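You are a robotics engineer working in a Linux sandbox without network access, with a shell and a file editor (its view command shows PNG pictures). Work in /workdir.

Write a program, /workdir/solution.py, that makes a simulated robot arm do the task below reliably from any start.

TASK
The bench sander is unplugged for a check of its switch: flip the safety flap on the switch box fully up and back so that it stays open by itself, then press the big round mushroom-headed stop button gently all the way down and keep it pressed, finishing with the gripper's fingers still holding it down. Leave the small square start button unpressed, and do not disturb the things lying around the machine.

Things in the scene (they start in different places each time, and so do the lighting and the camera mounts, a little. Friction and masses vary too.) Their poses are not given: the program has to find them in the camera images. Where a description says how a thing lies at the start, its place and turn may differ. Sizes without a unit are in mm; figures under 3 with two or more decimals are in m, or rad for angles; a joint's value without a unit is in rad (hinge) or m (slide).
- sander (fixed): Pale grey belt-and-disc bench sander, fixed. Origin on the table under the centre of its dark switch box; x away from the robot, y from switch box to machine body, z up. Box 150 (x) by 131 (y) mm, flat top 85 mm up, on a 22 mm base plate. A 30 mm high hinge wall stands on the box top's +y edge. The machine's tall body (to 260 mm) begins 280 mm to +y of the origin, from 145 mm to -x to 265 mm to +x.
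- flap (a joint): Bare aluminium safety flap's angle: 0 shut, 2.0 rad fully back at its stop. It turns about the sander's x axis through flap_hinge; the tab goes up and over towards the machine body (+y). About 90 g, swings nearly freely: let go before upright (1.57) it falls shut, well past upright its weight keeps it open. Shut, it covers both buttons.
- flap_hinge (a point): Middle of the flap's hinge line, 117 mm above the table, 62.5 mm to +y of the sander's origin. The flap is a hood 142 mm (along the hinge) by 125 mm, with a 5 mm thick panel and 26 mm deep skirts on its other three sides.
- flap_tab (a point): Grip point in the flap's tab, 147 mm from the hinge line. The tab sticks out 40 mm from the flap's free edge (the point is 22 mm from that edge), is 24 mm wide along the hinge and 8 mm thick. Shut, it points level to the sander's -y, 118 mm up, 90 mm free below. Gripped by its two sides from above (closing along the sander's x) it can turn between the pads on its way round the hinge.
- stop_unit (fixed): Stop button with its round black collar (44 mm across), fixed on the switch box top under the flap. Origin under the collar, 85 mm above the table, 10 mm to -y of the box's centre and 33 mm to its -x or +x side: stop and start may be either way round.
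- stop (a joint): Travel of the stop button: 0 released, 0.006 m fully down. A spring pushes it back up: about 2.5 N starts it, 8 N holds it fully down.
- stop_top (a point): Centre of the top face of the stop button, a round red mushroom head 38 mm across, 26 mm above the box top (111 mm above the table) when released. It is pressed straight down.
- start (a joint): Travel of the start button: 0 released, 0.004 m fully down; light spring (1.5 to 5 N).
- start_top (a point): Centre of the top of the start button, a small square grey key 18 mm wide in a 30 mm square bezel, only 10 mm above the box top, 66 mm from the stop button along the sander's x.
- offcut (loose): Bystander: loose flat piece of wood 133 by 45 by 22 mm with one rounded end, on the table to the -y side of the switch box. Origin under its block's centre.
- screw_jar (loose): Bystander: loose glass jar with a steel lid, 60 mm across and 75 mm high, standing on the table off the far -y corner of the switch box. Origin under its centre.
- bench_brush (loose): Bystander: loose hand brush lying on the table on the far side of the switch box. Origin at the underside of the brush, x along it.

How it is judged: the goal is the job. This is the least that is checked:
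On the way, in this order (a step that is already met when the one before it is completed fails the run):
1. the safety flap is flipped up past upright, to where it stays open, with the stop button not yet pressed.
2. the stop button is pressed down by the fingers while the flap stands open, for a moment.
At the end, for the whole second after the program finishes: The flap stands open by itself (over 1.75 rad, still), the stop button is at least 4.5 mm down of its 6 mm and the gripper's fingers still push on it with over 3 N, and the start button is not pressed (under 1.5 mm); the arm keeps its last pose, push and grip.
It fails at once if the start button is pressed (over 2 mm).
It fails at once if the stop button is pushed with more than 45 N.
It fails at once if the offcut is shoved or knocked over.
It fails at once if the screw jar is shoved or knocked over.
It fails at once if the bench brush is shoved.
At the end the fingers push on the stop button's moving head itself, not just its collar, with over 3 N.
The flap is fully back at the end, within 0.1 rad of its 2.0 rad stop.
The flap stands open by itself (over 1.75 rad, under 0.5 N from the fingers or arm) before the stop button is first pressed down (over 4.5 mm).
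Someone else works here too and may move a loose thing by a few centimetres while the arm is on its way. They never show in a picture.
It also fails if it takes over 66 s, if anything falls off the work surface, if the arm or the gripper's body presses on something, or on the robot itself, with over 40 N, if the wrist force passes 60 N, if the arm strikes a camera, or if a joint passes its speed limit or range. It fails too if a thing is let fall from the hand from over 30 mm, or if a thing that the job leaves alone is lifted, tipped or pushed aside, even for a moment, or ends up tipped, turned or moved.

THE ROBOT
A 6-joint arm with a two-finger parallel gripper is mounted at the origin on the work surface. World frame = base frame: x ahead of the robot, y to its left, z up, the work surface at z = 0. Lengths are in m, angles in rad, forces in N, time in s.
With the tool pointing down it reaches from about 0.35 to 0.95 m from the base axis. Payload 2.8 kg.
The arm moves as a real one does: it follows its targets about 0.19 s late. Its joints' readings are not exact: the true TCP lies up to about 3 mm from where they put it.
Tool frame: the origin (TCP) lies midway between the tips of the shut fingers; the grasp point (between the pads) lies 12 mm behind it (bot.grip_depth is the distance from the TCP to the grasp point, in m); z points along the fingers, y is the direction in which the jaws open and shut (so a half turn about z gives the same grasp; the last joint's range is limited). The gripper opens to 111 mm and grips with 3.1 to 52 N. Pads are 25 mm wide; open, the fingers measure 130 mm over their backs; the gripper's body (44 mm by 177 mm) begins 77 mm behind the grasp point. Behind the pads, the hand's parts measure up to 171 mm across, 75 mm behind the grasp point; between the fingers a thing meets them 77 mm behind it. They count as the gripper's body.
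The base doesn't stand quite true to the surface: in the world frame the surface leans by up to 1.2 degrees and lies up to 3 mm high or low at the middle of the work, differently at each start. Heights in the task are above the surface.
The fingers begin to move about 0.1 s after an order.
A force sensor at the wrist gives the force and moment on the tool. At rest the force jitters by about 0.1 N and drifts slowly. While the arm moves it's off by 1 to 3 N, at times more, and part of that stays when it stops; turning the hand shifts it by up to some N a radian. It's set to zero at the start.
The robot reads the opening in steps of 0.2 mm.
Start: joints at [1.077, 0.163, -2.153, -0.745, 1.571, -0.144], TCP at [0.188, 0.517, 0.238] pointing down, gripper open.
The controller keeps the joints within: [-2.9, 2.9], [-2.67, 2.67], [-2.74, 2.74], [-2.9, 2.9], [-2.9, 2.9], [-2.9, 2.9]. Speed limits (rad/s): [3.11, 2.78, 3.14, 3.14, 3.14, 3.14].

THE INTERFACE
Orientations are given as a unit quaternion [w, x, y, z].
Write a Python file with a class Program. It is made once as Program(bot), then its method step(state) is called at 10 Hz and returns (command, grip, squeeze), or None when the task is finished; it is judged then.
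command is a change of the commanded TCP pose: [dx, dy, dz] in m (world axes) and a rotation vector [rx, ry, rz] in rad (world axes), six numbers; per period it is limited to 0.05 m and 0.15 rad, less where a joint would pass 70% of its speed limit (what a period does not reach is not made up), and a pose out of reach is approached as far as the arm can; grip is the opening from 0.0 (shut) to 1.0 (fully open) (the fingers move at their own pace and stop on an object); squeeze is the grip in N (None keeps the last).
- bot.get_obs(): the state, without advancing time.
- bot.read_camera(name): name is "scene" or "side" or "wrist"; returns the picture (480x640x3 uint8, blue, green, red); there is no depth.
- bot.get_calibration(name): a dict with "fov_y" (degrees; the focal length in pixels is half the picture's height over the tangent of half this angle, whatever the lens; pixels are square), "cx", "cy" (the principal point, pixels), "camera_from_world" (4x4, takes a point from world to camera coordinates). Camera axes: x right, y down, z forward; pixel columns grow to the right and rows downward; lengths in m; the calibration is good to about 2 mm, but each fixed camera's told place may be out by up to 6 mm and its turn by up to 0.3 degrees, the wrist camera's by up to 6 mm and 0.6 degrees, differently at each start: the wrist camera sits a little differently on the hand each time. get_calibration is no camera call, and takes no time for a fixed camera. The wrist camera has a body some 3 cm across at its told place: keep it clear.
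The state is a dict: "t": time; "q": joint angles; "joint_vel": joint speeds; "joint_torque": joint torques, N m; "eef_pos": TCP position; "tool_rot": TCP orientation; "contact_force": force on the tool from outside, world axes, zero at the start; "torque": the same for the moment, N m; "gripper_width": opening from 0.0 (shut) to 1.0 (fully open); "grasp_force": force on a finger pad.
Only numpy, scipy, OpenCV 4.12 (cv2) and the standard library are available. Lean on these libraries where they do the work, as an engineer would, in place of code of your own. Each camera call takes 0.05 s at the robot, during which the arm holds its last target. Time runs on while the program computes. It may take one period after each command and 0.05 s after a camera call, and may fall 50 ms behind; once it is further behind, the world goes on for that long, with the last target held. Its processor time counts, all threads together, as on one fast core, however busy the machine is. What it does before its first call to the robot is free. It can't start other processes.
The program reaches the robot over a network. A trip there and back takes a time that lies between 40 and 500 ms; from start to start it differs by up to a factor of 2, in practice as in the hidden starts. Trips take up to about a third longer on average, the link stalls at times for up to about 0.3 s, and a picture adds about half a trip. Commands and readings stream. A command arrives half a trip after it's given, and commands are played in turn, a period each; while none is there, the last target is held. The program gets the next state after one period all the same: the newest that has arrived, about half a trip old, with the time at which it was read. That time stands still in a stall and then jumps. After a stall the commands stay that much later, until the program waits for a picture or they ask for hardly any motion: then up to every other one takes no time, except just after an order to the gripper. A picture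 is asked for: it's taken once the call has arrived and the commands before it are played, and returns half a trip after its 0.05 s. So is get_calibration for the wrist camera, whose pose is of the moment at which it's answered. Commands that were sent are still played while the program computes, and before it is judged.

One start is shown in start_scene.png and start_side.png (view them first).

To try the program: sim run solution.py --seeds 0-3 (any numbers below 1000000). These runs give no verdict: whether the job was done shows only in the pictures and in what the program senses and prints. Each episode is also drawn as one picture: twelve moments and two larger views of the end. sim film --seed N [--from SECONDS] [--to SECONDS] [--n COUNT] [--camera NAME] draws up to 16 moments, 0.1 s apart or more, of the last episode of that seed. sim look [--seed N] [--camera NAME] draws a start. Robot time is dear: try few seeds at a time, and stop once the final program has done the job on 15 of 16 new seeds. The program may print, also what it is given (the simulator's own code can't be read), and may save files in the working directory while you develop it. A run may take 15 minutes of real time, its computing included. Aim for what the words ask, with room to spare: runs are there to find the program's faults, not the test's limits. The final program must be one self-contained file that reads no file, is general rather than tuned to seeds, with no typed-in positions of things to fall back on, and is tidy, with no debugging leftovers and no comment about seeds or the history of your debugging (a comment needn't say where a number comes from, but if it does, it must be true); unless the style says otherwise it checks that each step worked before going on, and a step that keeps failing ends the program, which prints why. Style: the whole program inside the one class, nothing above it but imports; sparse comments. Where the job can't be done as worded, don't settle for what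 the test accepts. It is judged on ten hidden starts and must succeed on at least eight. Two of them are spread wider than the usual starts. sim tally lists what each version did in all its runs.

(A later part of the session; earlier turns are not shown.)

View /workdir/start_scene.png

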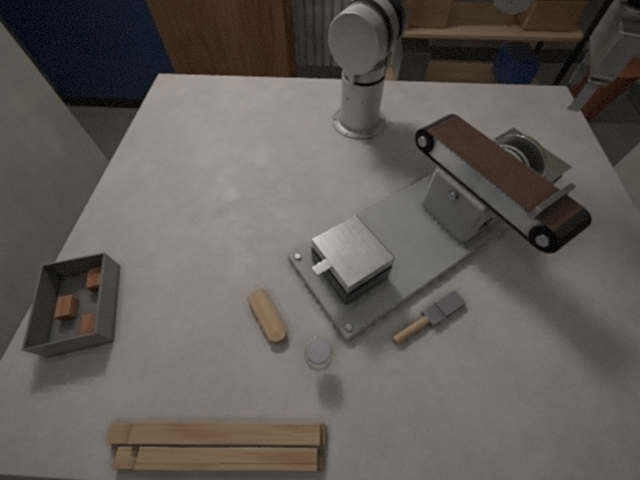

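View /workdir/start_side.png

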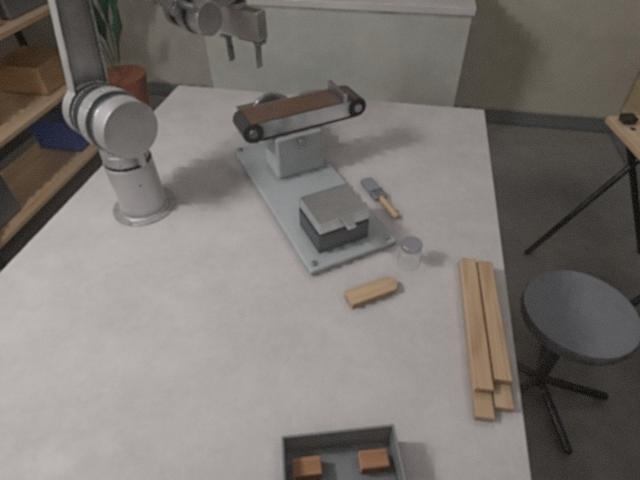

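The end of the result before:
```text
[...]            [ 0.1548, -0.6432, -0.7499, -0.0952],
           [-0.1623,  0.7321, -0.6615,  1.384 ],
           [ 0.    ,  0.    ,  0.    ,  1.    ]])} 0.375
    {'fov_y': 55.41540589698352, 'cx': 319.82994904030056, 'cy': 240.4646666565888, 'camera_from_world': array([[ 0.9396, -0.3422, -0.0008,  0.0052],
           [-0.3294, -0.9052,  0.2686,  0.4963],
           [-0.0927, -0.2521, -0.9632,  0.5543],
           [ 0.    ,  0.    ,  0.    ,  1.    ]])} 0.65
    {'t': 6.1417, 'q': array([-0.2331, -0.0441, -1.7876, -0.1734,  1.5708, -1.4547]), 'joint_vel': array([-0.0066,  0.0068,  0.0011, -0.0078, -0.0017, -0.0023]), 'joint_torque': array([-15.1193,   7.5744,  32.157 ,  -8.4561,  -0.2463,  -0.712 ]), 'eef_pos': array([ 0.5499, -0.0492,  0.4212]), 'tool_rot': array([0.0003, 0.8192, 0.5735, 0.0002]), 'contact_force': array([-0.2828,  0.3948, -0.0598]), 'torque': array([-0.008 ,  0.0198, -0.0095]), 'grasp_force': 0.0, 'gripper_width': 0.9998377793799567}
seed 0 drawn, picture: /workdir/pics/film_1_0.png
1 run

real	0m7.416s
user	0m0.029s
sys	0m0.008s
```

```bash
cd /workdir; python3 -c "
import cv2,numpy as np,pickle
from scipy.spatial.transform import Rotation as R
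np.set_printoptions(precision=4,suppress=True)
r=pickle.load(open('d/p0.pkl','rb'))
I=[x[1] for x in r]
cv2.imwrite('m.png',np.vstack([np.hstack(I[:3]),np.hstack(I[3:])]))
for n,im,c,o in r:
  T=np.linalg.inv(c['camera_from_world']);print(n,T[:3,3])
  if n=='wrist':
    H=np.eye(4);H[:3,:3]=R.from_quat(o['tool_rot'],scalar_first=True).as_matrix();H[:3,3]=o['eef_pos'];print(np.linalg.inv(H)@T)
"
```

View /workdir/m.png

View /workdir/pics/film_1_0.png

```text
scene [ 0.9559 -0.09    0.7491]
side [ 0.7571 -0.9555  0.8489]
wrist [0.21   0.5908 0.4006]
[[ 0.0006 -0.9637 -0.2671  0.0771]
 [ 1.      0.0007 -0.0004 -0.0052]
 [ 0.0006 -0.2671  0.9637 -0.1629]
 [ 0.      0.      0.      1.    ]]
scene [ 0.9559 -0.09    0.7491]
side [ 0.7571 -0.9555  0.8489]
wrist [0.5719 0.0246 0.5833]
[[ 0.0006 -0.9637 -0.2671  0.0771]
 [ 1.      0.0008 -0.0004 -0.0052]
 [ 0.0006 -0.2671  0.9637 -0.1629]
 [ 0.      0.      0.      1.    ]]
```

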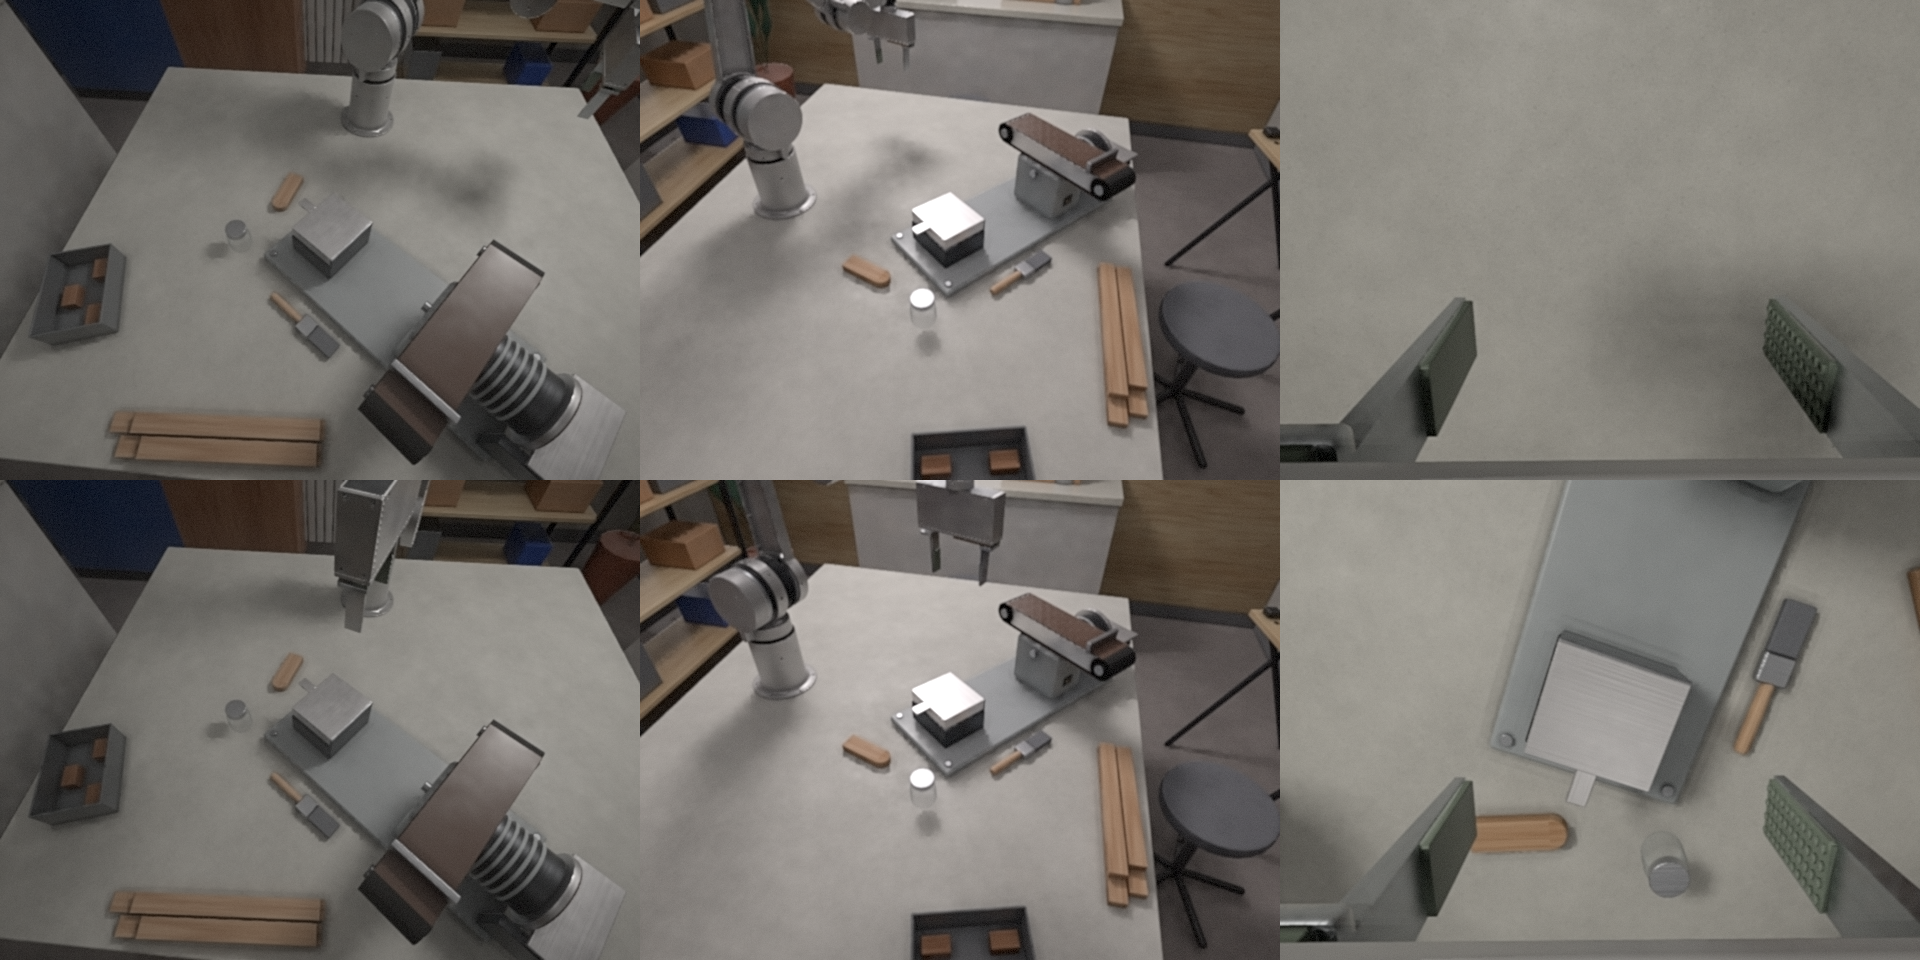

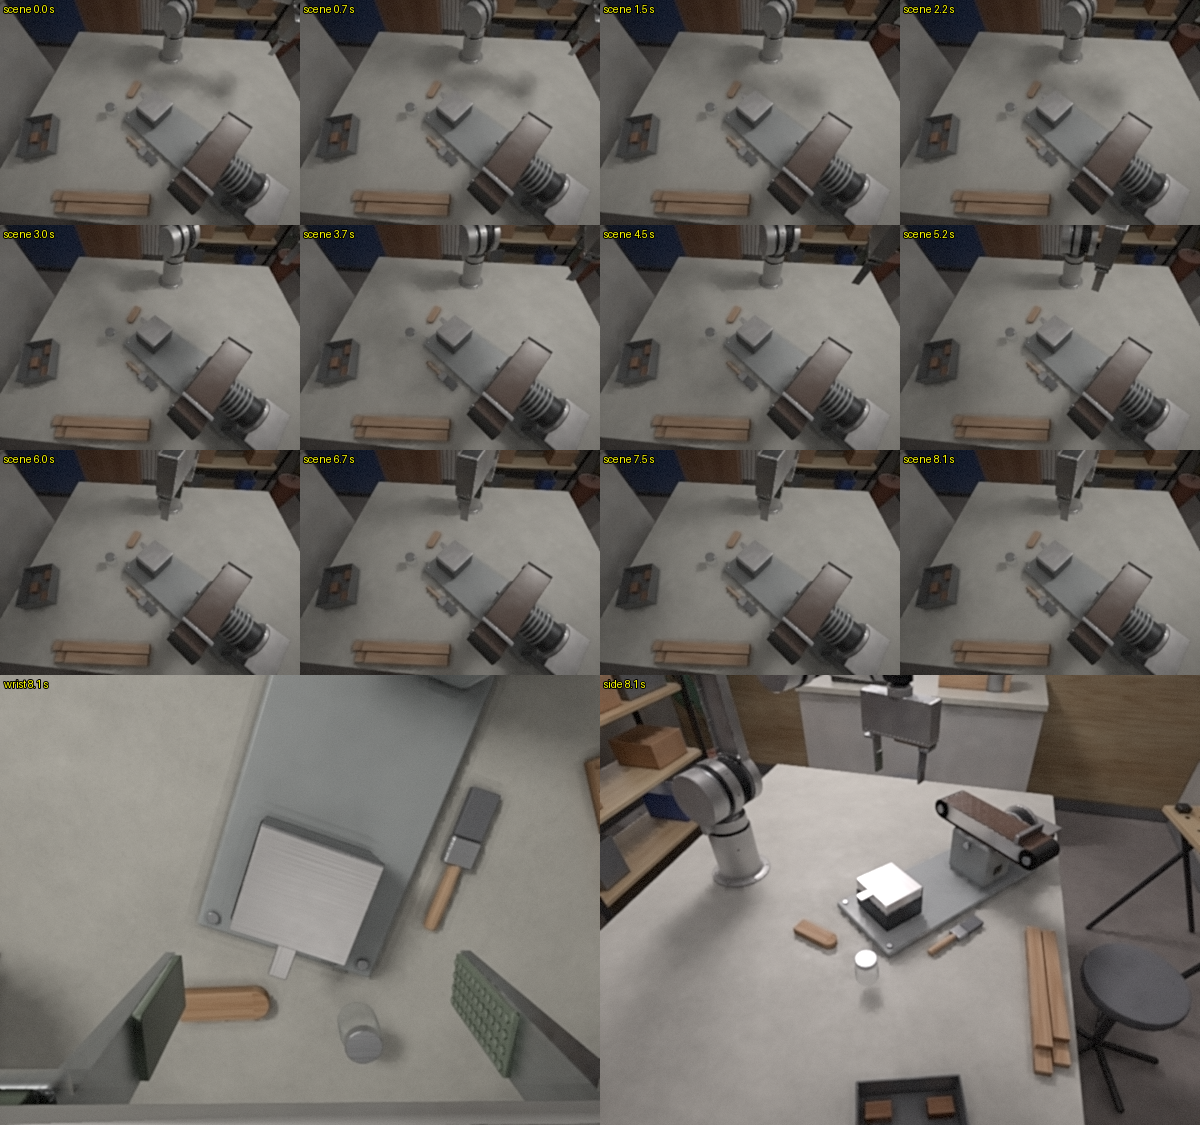

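```bash
cd /workdir; cat > probe2.py <<'E'
import numpy as np, pickle, hashlib
class Program:
    def __init__(s,bot): s.bot=bot
    def step(s,st):
        rec=[(n,s.bot.read_camera(n),s.bot.get_calibration(n),s.bot.get_obs()) for n in ('scene','side','wrist')]
        k='%.4f'%rec[0][2]['fov_y']+'_%.2f'%rec[0][2]['cx']
        pickle.dump(rec,open(f'/workdir/d/s{k}.pkl','wb')); print(k,rec[-1][3]['t'],rec[2][2]['fov_y'])
E
sim run probe2.py --seeds 0-23 | grep -v -e peaks -e printed -e drawn | paste - - ; python3 -c "
import cv2,numpy as np,pickle
r=pickle.load(open('d/p0.pkl','rb'))
cv2.imwrite('m.png',cv2.resize(r[5][1],None,fx=2.5,fy=2.5,interpolation=cv2.INTER_CUBIC))"
```

View /workdir/m.png

```text
seed 0: ran (1.99 s)	    73.6729_321.76 0.65 55.41540589698352
seed 1: ran (1.89 s)	    73.6729_321.76 0.5583 55.41540589698352
seed 2: ran (1.97 s)	    73.6729_321.76 0.6333 55.41540589698352
seed 3: ran (2.15 s)	    73.6729_321.76 0.7917 55.41540589698352
seed 4: ran (2.15 s)	    73.6729_321.76 0.7833 55.41540589698352
seed 5: ran (2.13 s)	    73.6729_321.76 0.775 55.41540589698352
seed 6: ran (2.08 s)	    73.6729_321.76 0.7167 55.41540589698352
seed 7: ran (1.96 s)	    73.6729_321.76 0.6083 55.41540589698352
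seed 8: ran (2.19 s)	    73.6729_321.76 0.825 55.41540589698352
seed 9: ran (1.88 s)	    73.6729_321.76 0.55 55.41540589698352
seed 10: ran (2.06 s)	    73.6729_321.76 0.7 55.41540589698352
seed 11: ran (2.12 s)	    73.6729_321.76 0.7667 55.41540589698352
seed 12: ran (2.02 s)	    73.6729_321.76 0.675 55.41540589698352
seed 13: ran (2.1 s)	    73.6729_321.76 0.7417 55.41540589698352
seed 14: ran (2.12 s)	    73.6729_321.76 0.75 55.41540589698352
seed 15: ran (2.22 s)	    73.6729_321.76 0.85 55.41540589698352
seed 16: ran (2.02 s)	    73.6729_321.76 0.6583 55.41540589698352
seed 17: ran (2.18 s)	    73.6729_321.76 0.8167 55.41540589698352
seed 18: ran (1.87 s)	    73.6729_321.76 0.5333 55.41540589698352
seed 19: ran (2.14 s)	    73.6729_321.76 0.7917 55.41540589698352
seed 20: ran (2.13 s)	    73.6729_321.76 0.775 55.41540589698352
seed 21: ran (1.93 s)	    73.6729_321.76 0.5917 55.41540589698352
seed 22: ran (2.12 s)	    73.6729_321.76 0.7583 55.41540589698352
seed 23: ran (1.98 s)	    73.6729_321.76 0.6333 55.41540589698352
24 run
```

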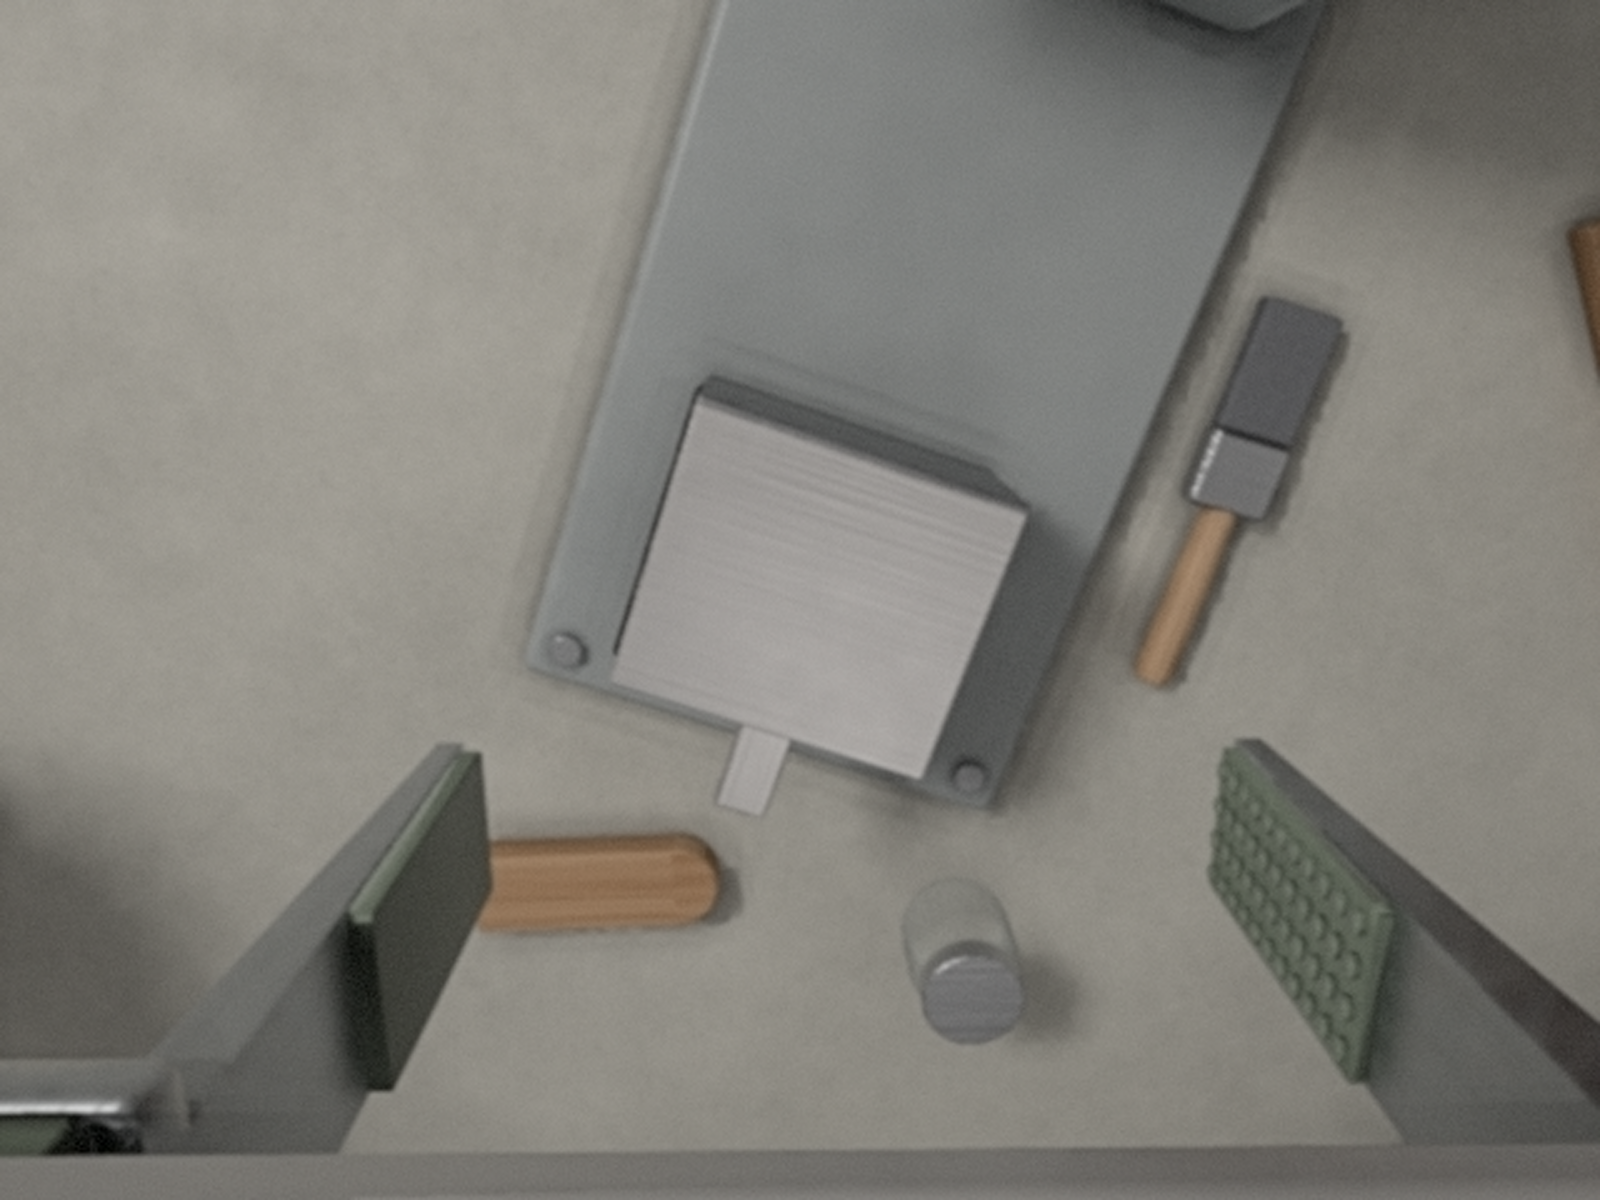

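```bash
cd /workdir; mv d/s73* d/s23.pkl; sed -i "s/k='%.4f'.*/k=hashlib.md5(rec[0][2]['camera_from_world'].tobytes()).hexdigest()[:5]/" probe2.py
sim run probe2.py --seeds 0-13 | grep -v -e peaks -e printed -e drawn | paste - - | tee log2; awk '/^seed/{gsub(":","",$2); system("mv d/s"$6".pkl d/s"$2".pkl")}' log2; ls d
cat > v.py <<'E'
import cv2,numpy as np,pickle
from scipy.spatial.transform import Rotation as R
np.set_printoptions(precision=4,suppress=True)
S=list(range(14))+[23];I=[]
for s in S:
  r=pickle.load(open(f'd/s{s}.pkl','rb'))
  I.append(r[1][1][60:400,150:630])
  n,im,c,o=r[2];T=np.linalg.inv(c['camera_from_world'])
  H=np.eye(4);H[:3,:3]=R.from_quat(o['tool_rot'],scalar_first=True).as_matrix();H[:3,3]=o['eef_pos'];X=np.linalg.inv(H)@T
  print(s,X[:3,3],R.from_matrix(X[:3,:3]).as_euler('xyz',degrees=True),c['cx'],c['cy'])
I.append(I[0]*0)
cv2.imwrite('m.png',np.vstack([np.hstack(I[i:i+4]) for i in range(0,16,4)]))
E
python3 v.py
```

View /workdir/m.png

```text
seed 0: ran (1.99 s)	    55da2 0.65 55.41540589698352
seed 1: ran (1.89 s)	    bf5a4 0.5583 55.41540589698352
seed 2: ran (1.97 s)	    49dcc 0.6333 55.41540589698352
seed 3: ran (2.15 s)	    d6494 0.7917 55.41540589698352
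seed 4: ran (2.15 s)	    c37f7 0.7833 55.41540589698352
seed 5: ran (2.13 s)	    597b8 0.775 55.41540589698352
seed 6: ran (2.08 s)	    fd5a8 0.7167 55.41540589698352
seed 7: ran (1.96 s)	    b9e9e 0.6083 55.41540589698352
seed 8: ran (2.19 s)	    6a297 0.825 55.41540589698352
seed 9: ran (1.88 s)	    3aafc 0.55 55.41540589698352
seed 10: ran (2.06 s)	    883f9 0.7 55.41540589698352
seed 11: ran (2.12 s)	    87816 0.7667 55.41540589698352
seed 12: ran (2.02 s)	    fc099 0.675 55.41540589698352
seed 13: ran (2.1 s)	    69ca2 0.7417 55.41540589698352
14 run	
p0.pkl
s0.pkl
s1.pkl
s10.pkl
s11.pkl
s12.pkl
s13.pkl
s2.pkl
s23.pkl
s3.pkl
s4.pkl
s5.pkl
s6.pkl
s7.pkl
s8.pkl
s9.pkl
0 [ 0.0771 -0.0052 -0.1629] [-15.4916  -0.0348  89.9657] 319.82994904030056 240.4646666565888
1 [ 0.0771 -0.0051 -0.1629] [-15.4897  -0.0343  89.9702] 319.82994904030056 240.4646666565888
2 [ 0.0771 -0.0052 -0.1629] [-15.4904  -0.0357  89.9655] 319.82994904030056 240.4646666565888
3 [ 0.0771 -0.0052 -0.1629] [-15.4885  -0.0356  89.9685] 319.82994904030056 240.4646666565888
4 [ 0.0771 -0.0052 -0.1629] [-15.4882  -0.0362  89.9678] 319.82994904030056 240.4646666565888
5 [ 0.0771 -0.0052 -0.1629] [-15.4871  -0.0337  89.9634] 319.82994904030056 240.4646666565888
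6 [ 0.0771 -0.0052 -0.163 ] [-15.4843  -0.0338  89.967 ] 319.82994904030056 240.4646666565888
7 [ 0.0771 -0.0052 -0.1629] [-15.4901  -0.0332  89.9666] 319.82994904030056 240.4646666565888
8 [ 0.0771 -0.0052 -0.1629] [-15.4909  -0.0342  89.9653] 319.82994904030056 240.4646666565888
9 [ 0.0771 -0.0052 -0.1629] [-15.4925  -0.0336  89.9647] 319.82994904030056 240.4646666565888
10 [ 0.0771 -0.0051 -0.1629] [-15.4891  -0.0341  89.9706] 319.82994904030056 240.4646666565888
11 [ 0.0771 -0.0052 -0.1629] [-15.4888  -0.0365  89.9645] 319.82994904030056 240.4646666565888
12 [ 0.0771 -0.0052 -0.1629] [-15.4941  -0.0372  89.9637] 319.82994904030056 240.4646666565888
13 [ 0.0771 -0.0052 -0.1629] [-15.4891  -0.032   89.9684] 319.82994904030056 240.4646666565888
23 [ 0.0771 -0.0052 -0.1629] [-15.4901  -0.0338  89.9627] 319.82994904030056 240.4646666565888
```

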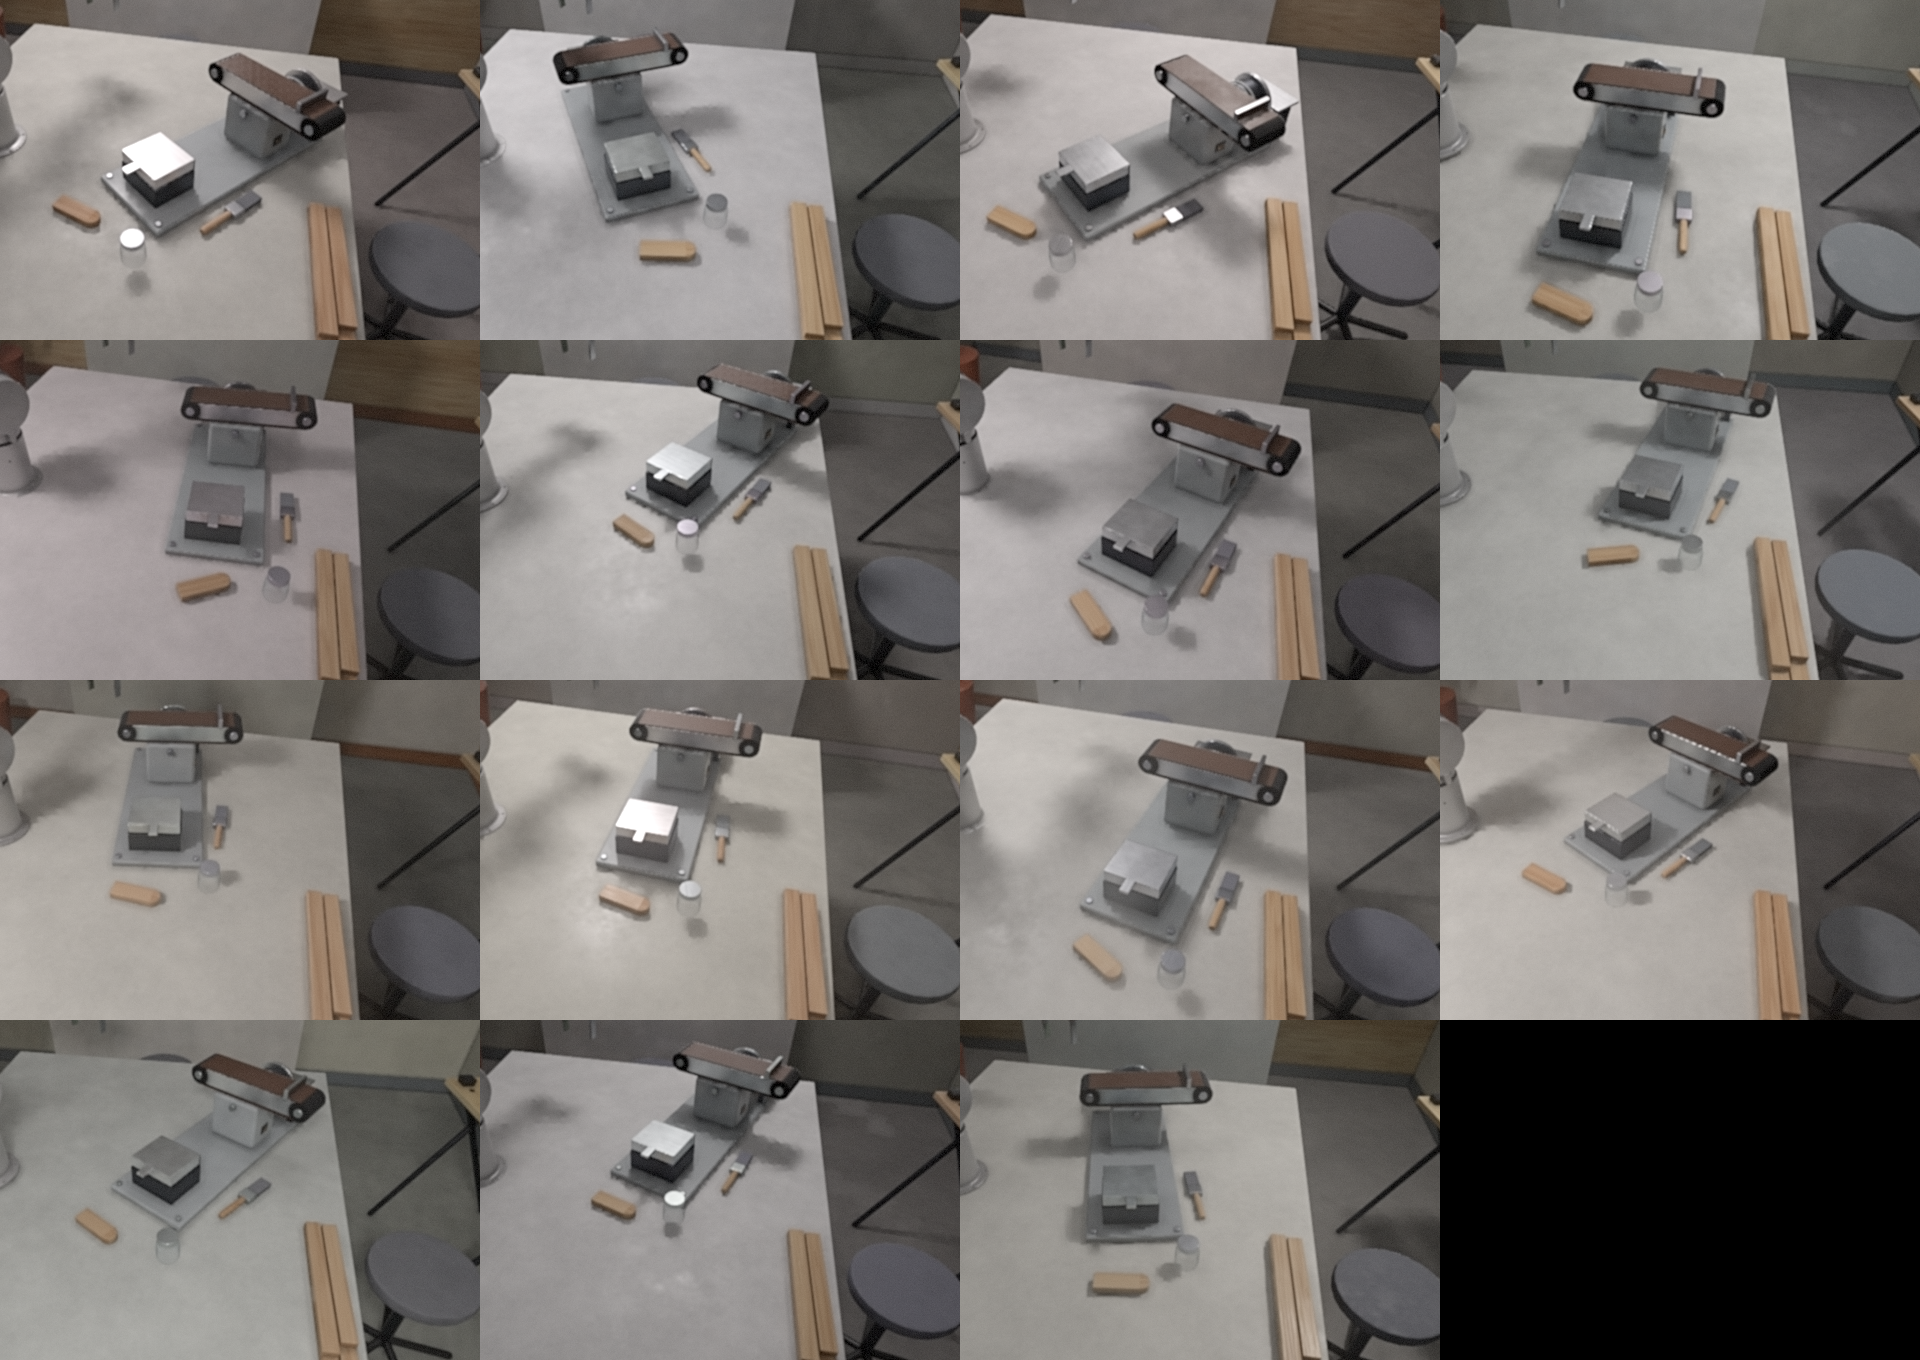

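```bash
cd /workdir; cat > v.py <<'E'
import cv2,numpy as np,pickle
from scipy.spatial.transform import Rotation as R
S=list(range(14))+[23];I=[]
for s in S:
  r=pickle.load(open(f'd/s{s}.pkl','rb'))
  n,im,c,o=r[2];im=im.copy()
  H=np.eye(4);H[:3,:3]=R.from_quat(o['tool_rot'],scalar_first=True).as_matrix();H[:3,3]=o['eef_pos'];X=c['camera_from_world']@H
  f=240/np.tan(np.radians(c['fov_y']/2))
  for x in(-.0125,.0125):
    for y in(-.0555,.0555):
      for z in (0,-.04):
        p=X@[x,y,z,1];cv2.circle(im,(int(f*p[0]/p[2]+c['cx']),int(f*p[1]/p[2]+c['cy'])),2,(0,0,255),-1)
  I.append(im[240:])
cv2.imwrite('m.png',np.vstack([np.hstack(I[i:i+3]) for i in range(0,15,3)]))
E
python3 v.py
```

View /workdir/m.png

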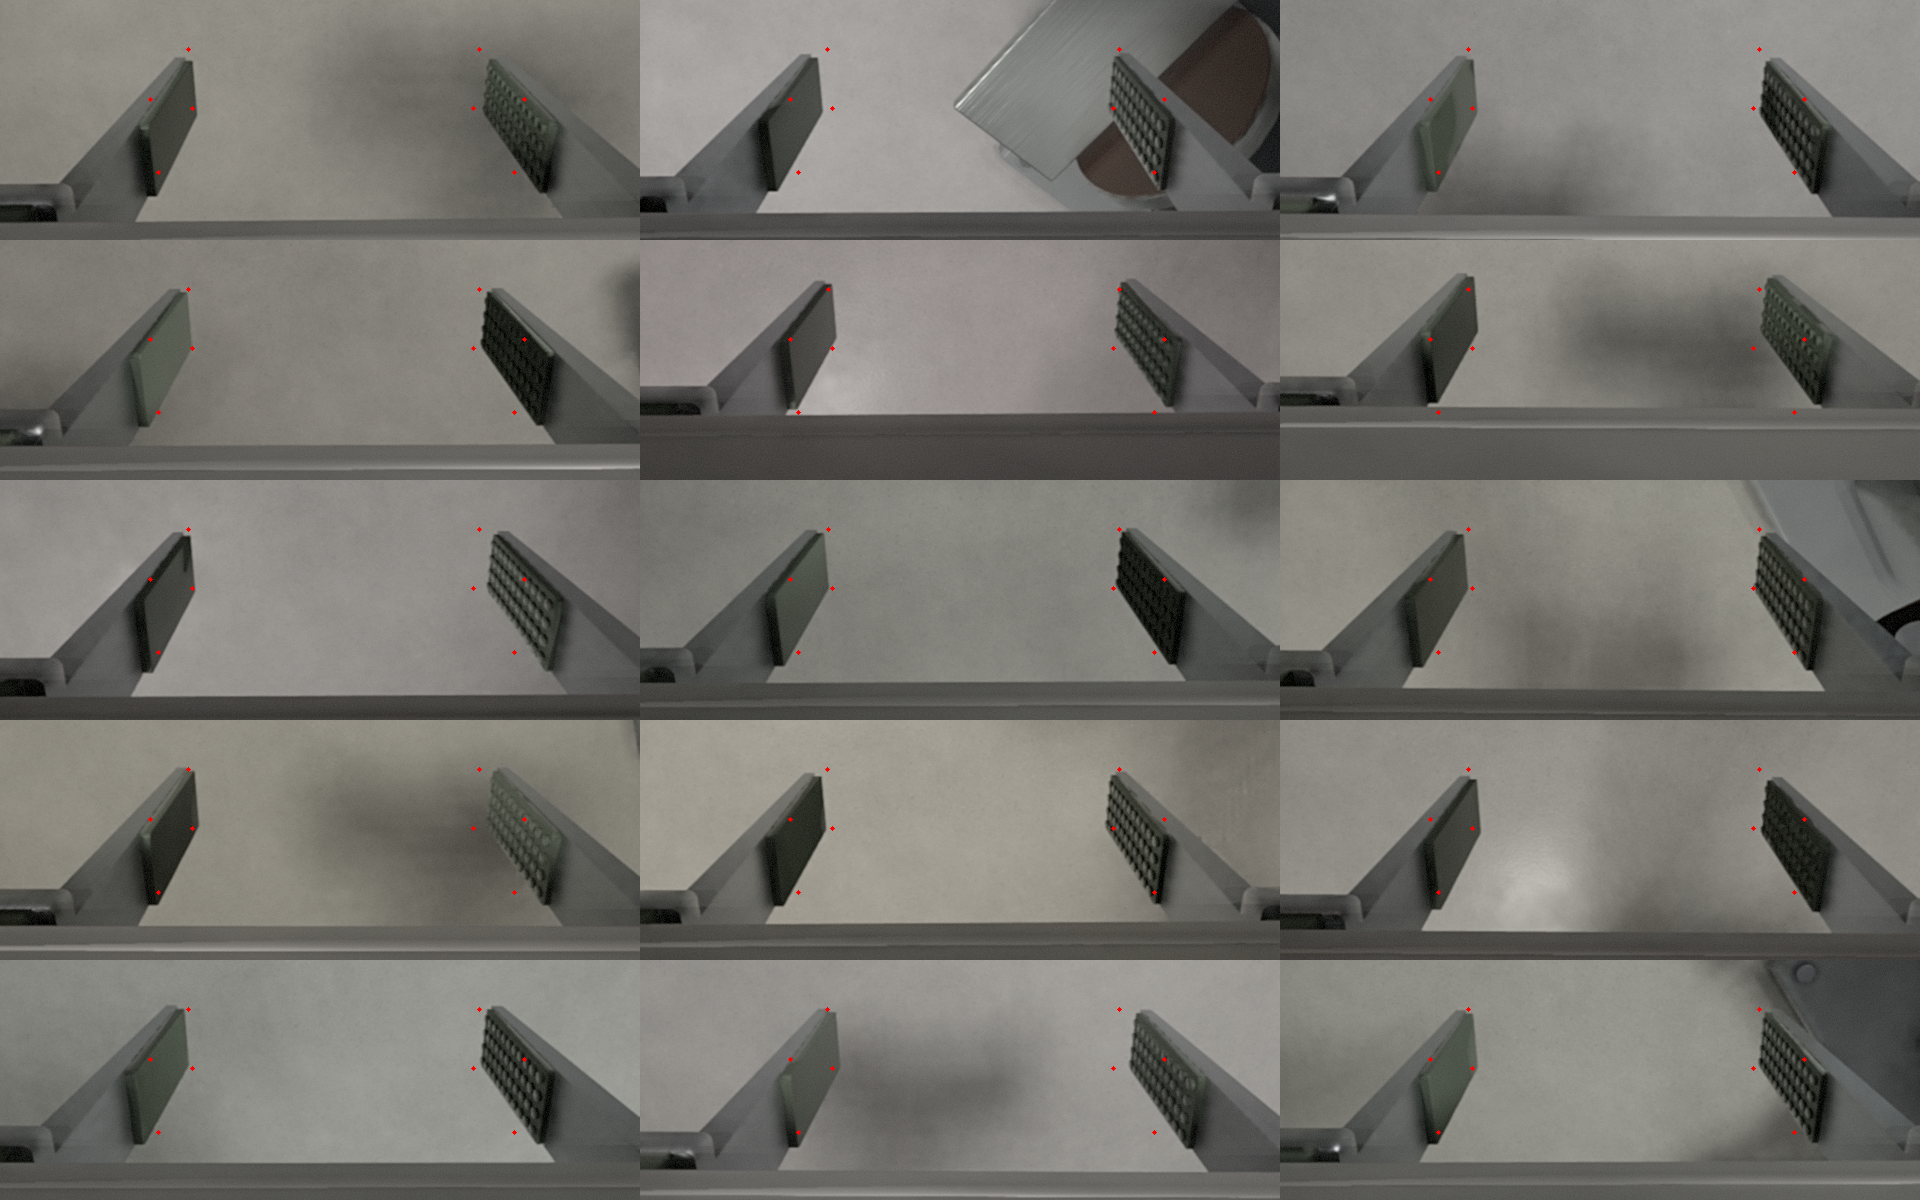

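```bash
cd /workdir; cat > coarse.py <<'E'
import cv2,numpy as np,pickle,time
from scipy.spatial.transform import Rotation as R
np.set_printoptions(precision=4,suppress=True)
def view(im,c):
    f=240/np.tan(np.radians(c['fov_y']/2))
    K=np.array([[f,0,c['cx']],[0,f,c['cy']],[0,0,1]]);T=np.array(c['camera_from_world'])
    g=np.log(cv2.GaussianBlur(im.astype(np.float32),(0,0),.8).mean(2)+10)
    return dict(im=im,K=K,T=T,g=g,eye=np.linalg.inv(T)[:3,3])
def look(v,img,poses,pts):
    c,s=np.cos(poses[:,2:]),np.sin(poses[:,2:])
    W=np.stack([poses[:,:1]+c*pts[:,0]-s*pts[:,1],poses[:,1:2]+s*pts[:,0]+c*pts[:,1],0*c+pts[:,2]],-1).astype(np.float32)
    uv=cv2.perspectiveTransform(W,v['K']@v['T'][:3])
    return cv2.remap(img,uv,None,cv2.INTER_LINEAR,borderMode=cv2.BORDER_REPLICATE)
def wall(views,poses):
    tot=0
    for v in views:
        for n in ([1,0],[-1,0],[0,1],[0,-1]):
            n=np.array(n);t=np.abs(n[::-1]);h=np.array([.075,.0655])
            c,s=np.cos(poses[:,2]),np.sin(poses[:,2])
            d=v['eye'][:2]-poses[:,:2]
            w=np.clip(((c*n[0]-s*n[1])*d[:,0]+(s*n[0]+c*n[1])*d[:,1]-.07)/np.linalg.norm(d,axis=1),0,1)
            if not w.any(): continue
            pts=np.array([[*(h*(n+u*t)+o*n),z] for o,z in((0,.052),(.022,.022),(-.004,.112)) for u in (-.8,-.4,0,.4,.8)])
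            g=look(v,v['g'],poses,pts).reshape(-1,3,5)
            tot=tot+w*np.clip(np.minimum(g[:,1],g[:,2])-g[:,0],-.3,.5).mean(1)
    return tot
def grid(*a): return np.stack(np.meshgrid(*a),-1).reshape(-1,len(a))
if __name__=='__main__':
  I=[]
  for s in list(range(14))+[23]:
    r=pickle.load(open(f'd/s{s}.pkl','rb'));V=[view(x[1],x[2]) for x in r[:2]]
    t=time.process_time()
    xy=grid(np.arange(.25,.95,.012),np.arange(-.55,.55,.012));ys=np.radians(np.arange(-45,45,15))
    S=np.array([wall(V,np.c_[xy,np.full(len(xy),y)]) for y in ys])
    k,i=np.unravel_index(S.argmax(),S.shape);p=np.r_[xy[i],ys[k]]
    far=np.linalg.norm(xy-xy[i],axis=1)>.08
    print(s,p,S.max(),S[:,far].max(),time.process_time()-t)
    for v in V:
      im=v['im'].copy();c,s_=np.cos(p[2]),np.sin(p[2])
      for z in(.022,.12):
        P=np.array([[p[0]+c*a*.075-s_*b*.065,p[1]+s_*a*.075+c*b*.065,z] for a,b in((1,1),(1,-1),(-1,-1),(-1,1))])
        uv=cv2.perspectiveTransform(P[None],v['K']@v['T'][:3])[0]
        cv2.polylines(im,[uv.round().astype(np.int32)],True,(0,0,255))
      I.append(cv2.resize(cv2.getRectSubPix(im,(160,160),tuple(uv.mean(0)+[0,10])),None,fx=2,fy=2))
  cv2.imwrite('m.png',np.vstack([np.hstack(I[i:i+6]) for i in range(0,30,6)]))
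E
python3 coarse.py
```

View /workdir/m.png

```text
0 [ 0.526  -0.094  -0.7854] 1.03142155304586 0.4483593323153205 0.18942644500000005
1 [ 0.526  -0.058   0.5236] 0.9765596549734774 0.5758187253148364 0.1794842029999999
2 [ 0.478  -0.118  -0.7854] 1.078931694658614 0.5320099305953587 0.19779009699999994
3 [ 0.55  -0.226  0.   ] 0.9039643005349247 0.49013852046463546 0.22473635200000008
4 [ 0.646 -0.046  0.   ] 0.764116679228761 0.39384692181271563 0.21328174999999994
5 [ 0.598   0.11   -0.5236] 1.0531290945133374 0.5988632814991823 0.22901664399999966
6 [ 0.586  -0.154  -0.2618] 0.9433400501798355 0.49489656296669876 0.23221592800000002
7 [ 0.634   0.038  -0.2618] 0.888673555724453 0.40868029483611074 0.22872074999999992
8 [0.49   0.05   0.2618] 0.9498665111156854 0.3026167198746652 0.2140783810000002
9 [0.538 0.002 0.   ] 0.8100231071358512 0.4023113452283541 0.2129759619999998
10 [ 0.61   -0.166  -0.2618] 0.6725235435939274 0.43005679479671577 0.20531779100000014
11 [ 0.538   0.038  -0.5236] 1.001398284134996 0.40525341364902207 0.22227877199999968
12 [ 0.538   0.026  -0.5236] 1.0550863948629559 0.35278765409040075 0.21691557199999956
13 [ 0.55    0.134  -0.5236] 1.04540170938638 0.5163967113239408 0.2110259929999998
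23 [ 0.55   -0.046   0.2618] 0.824735058334829 0.4035239921513966 0.1744797880000002
```

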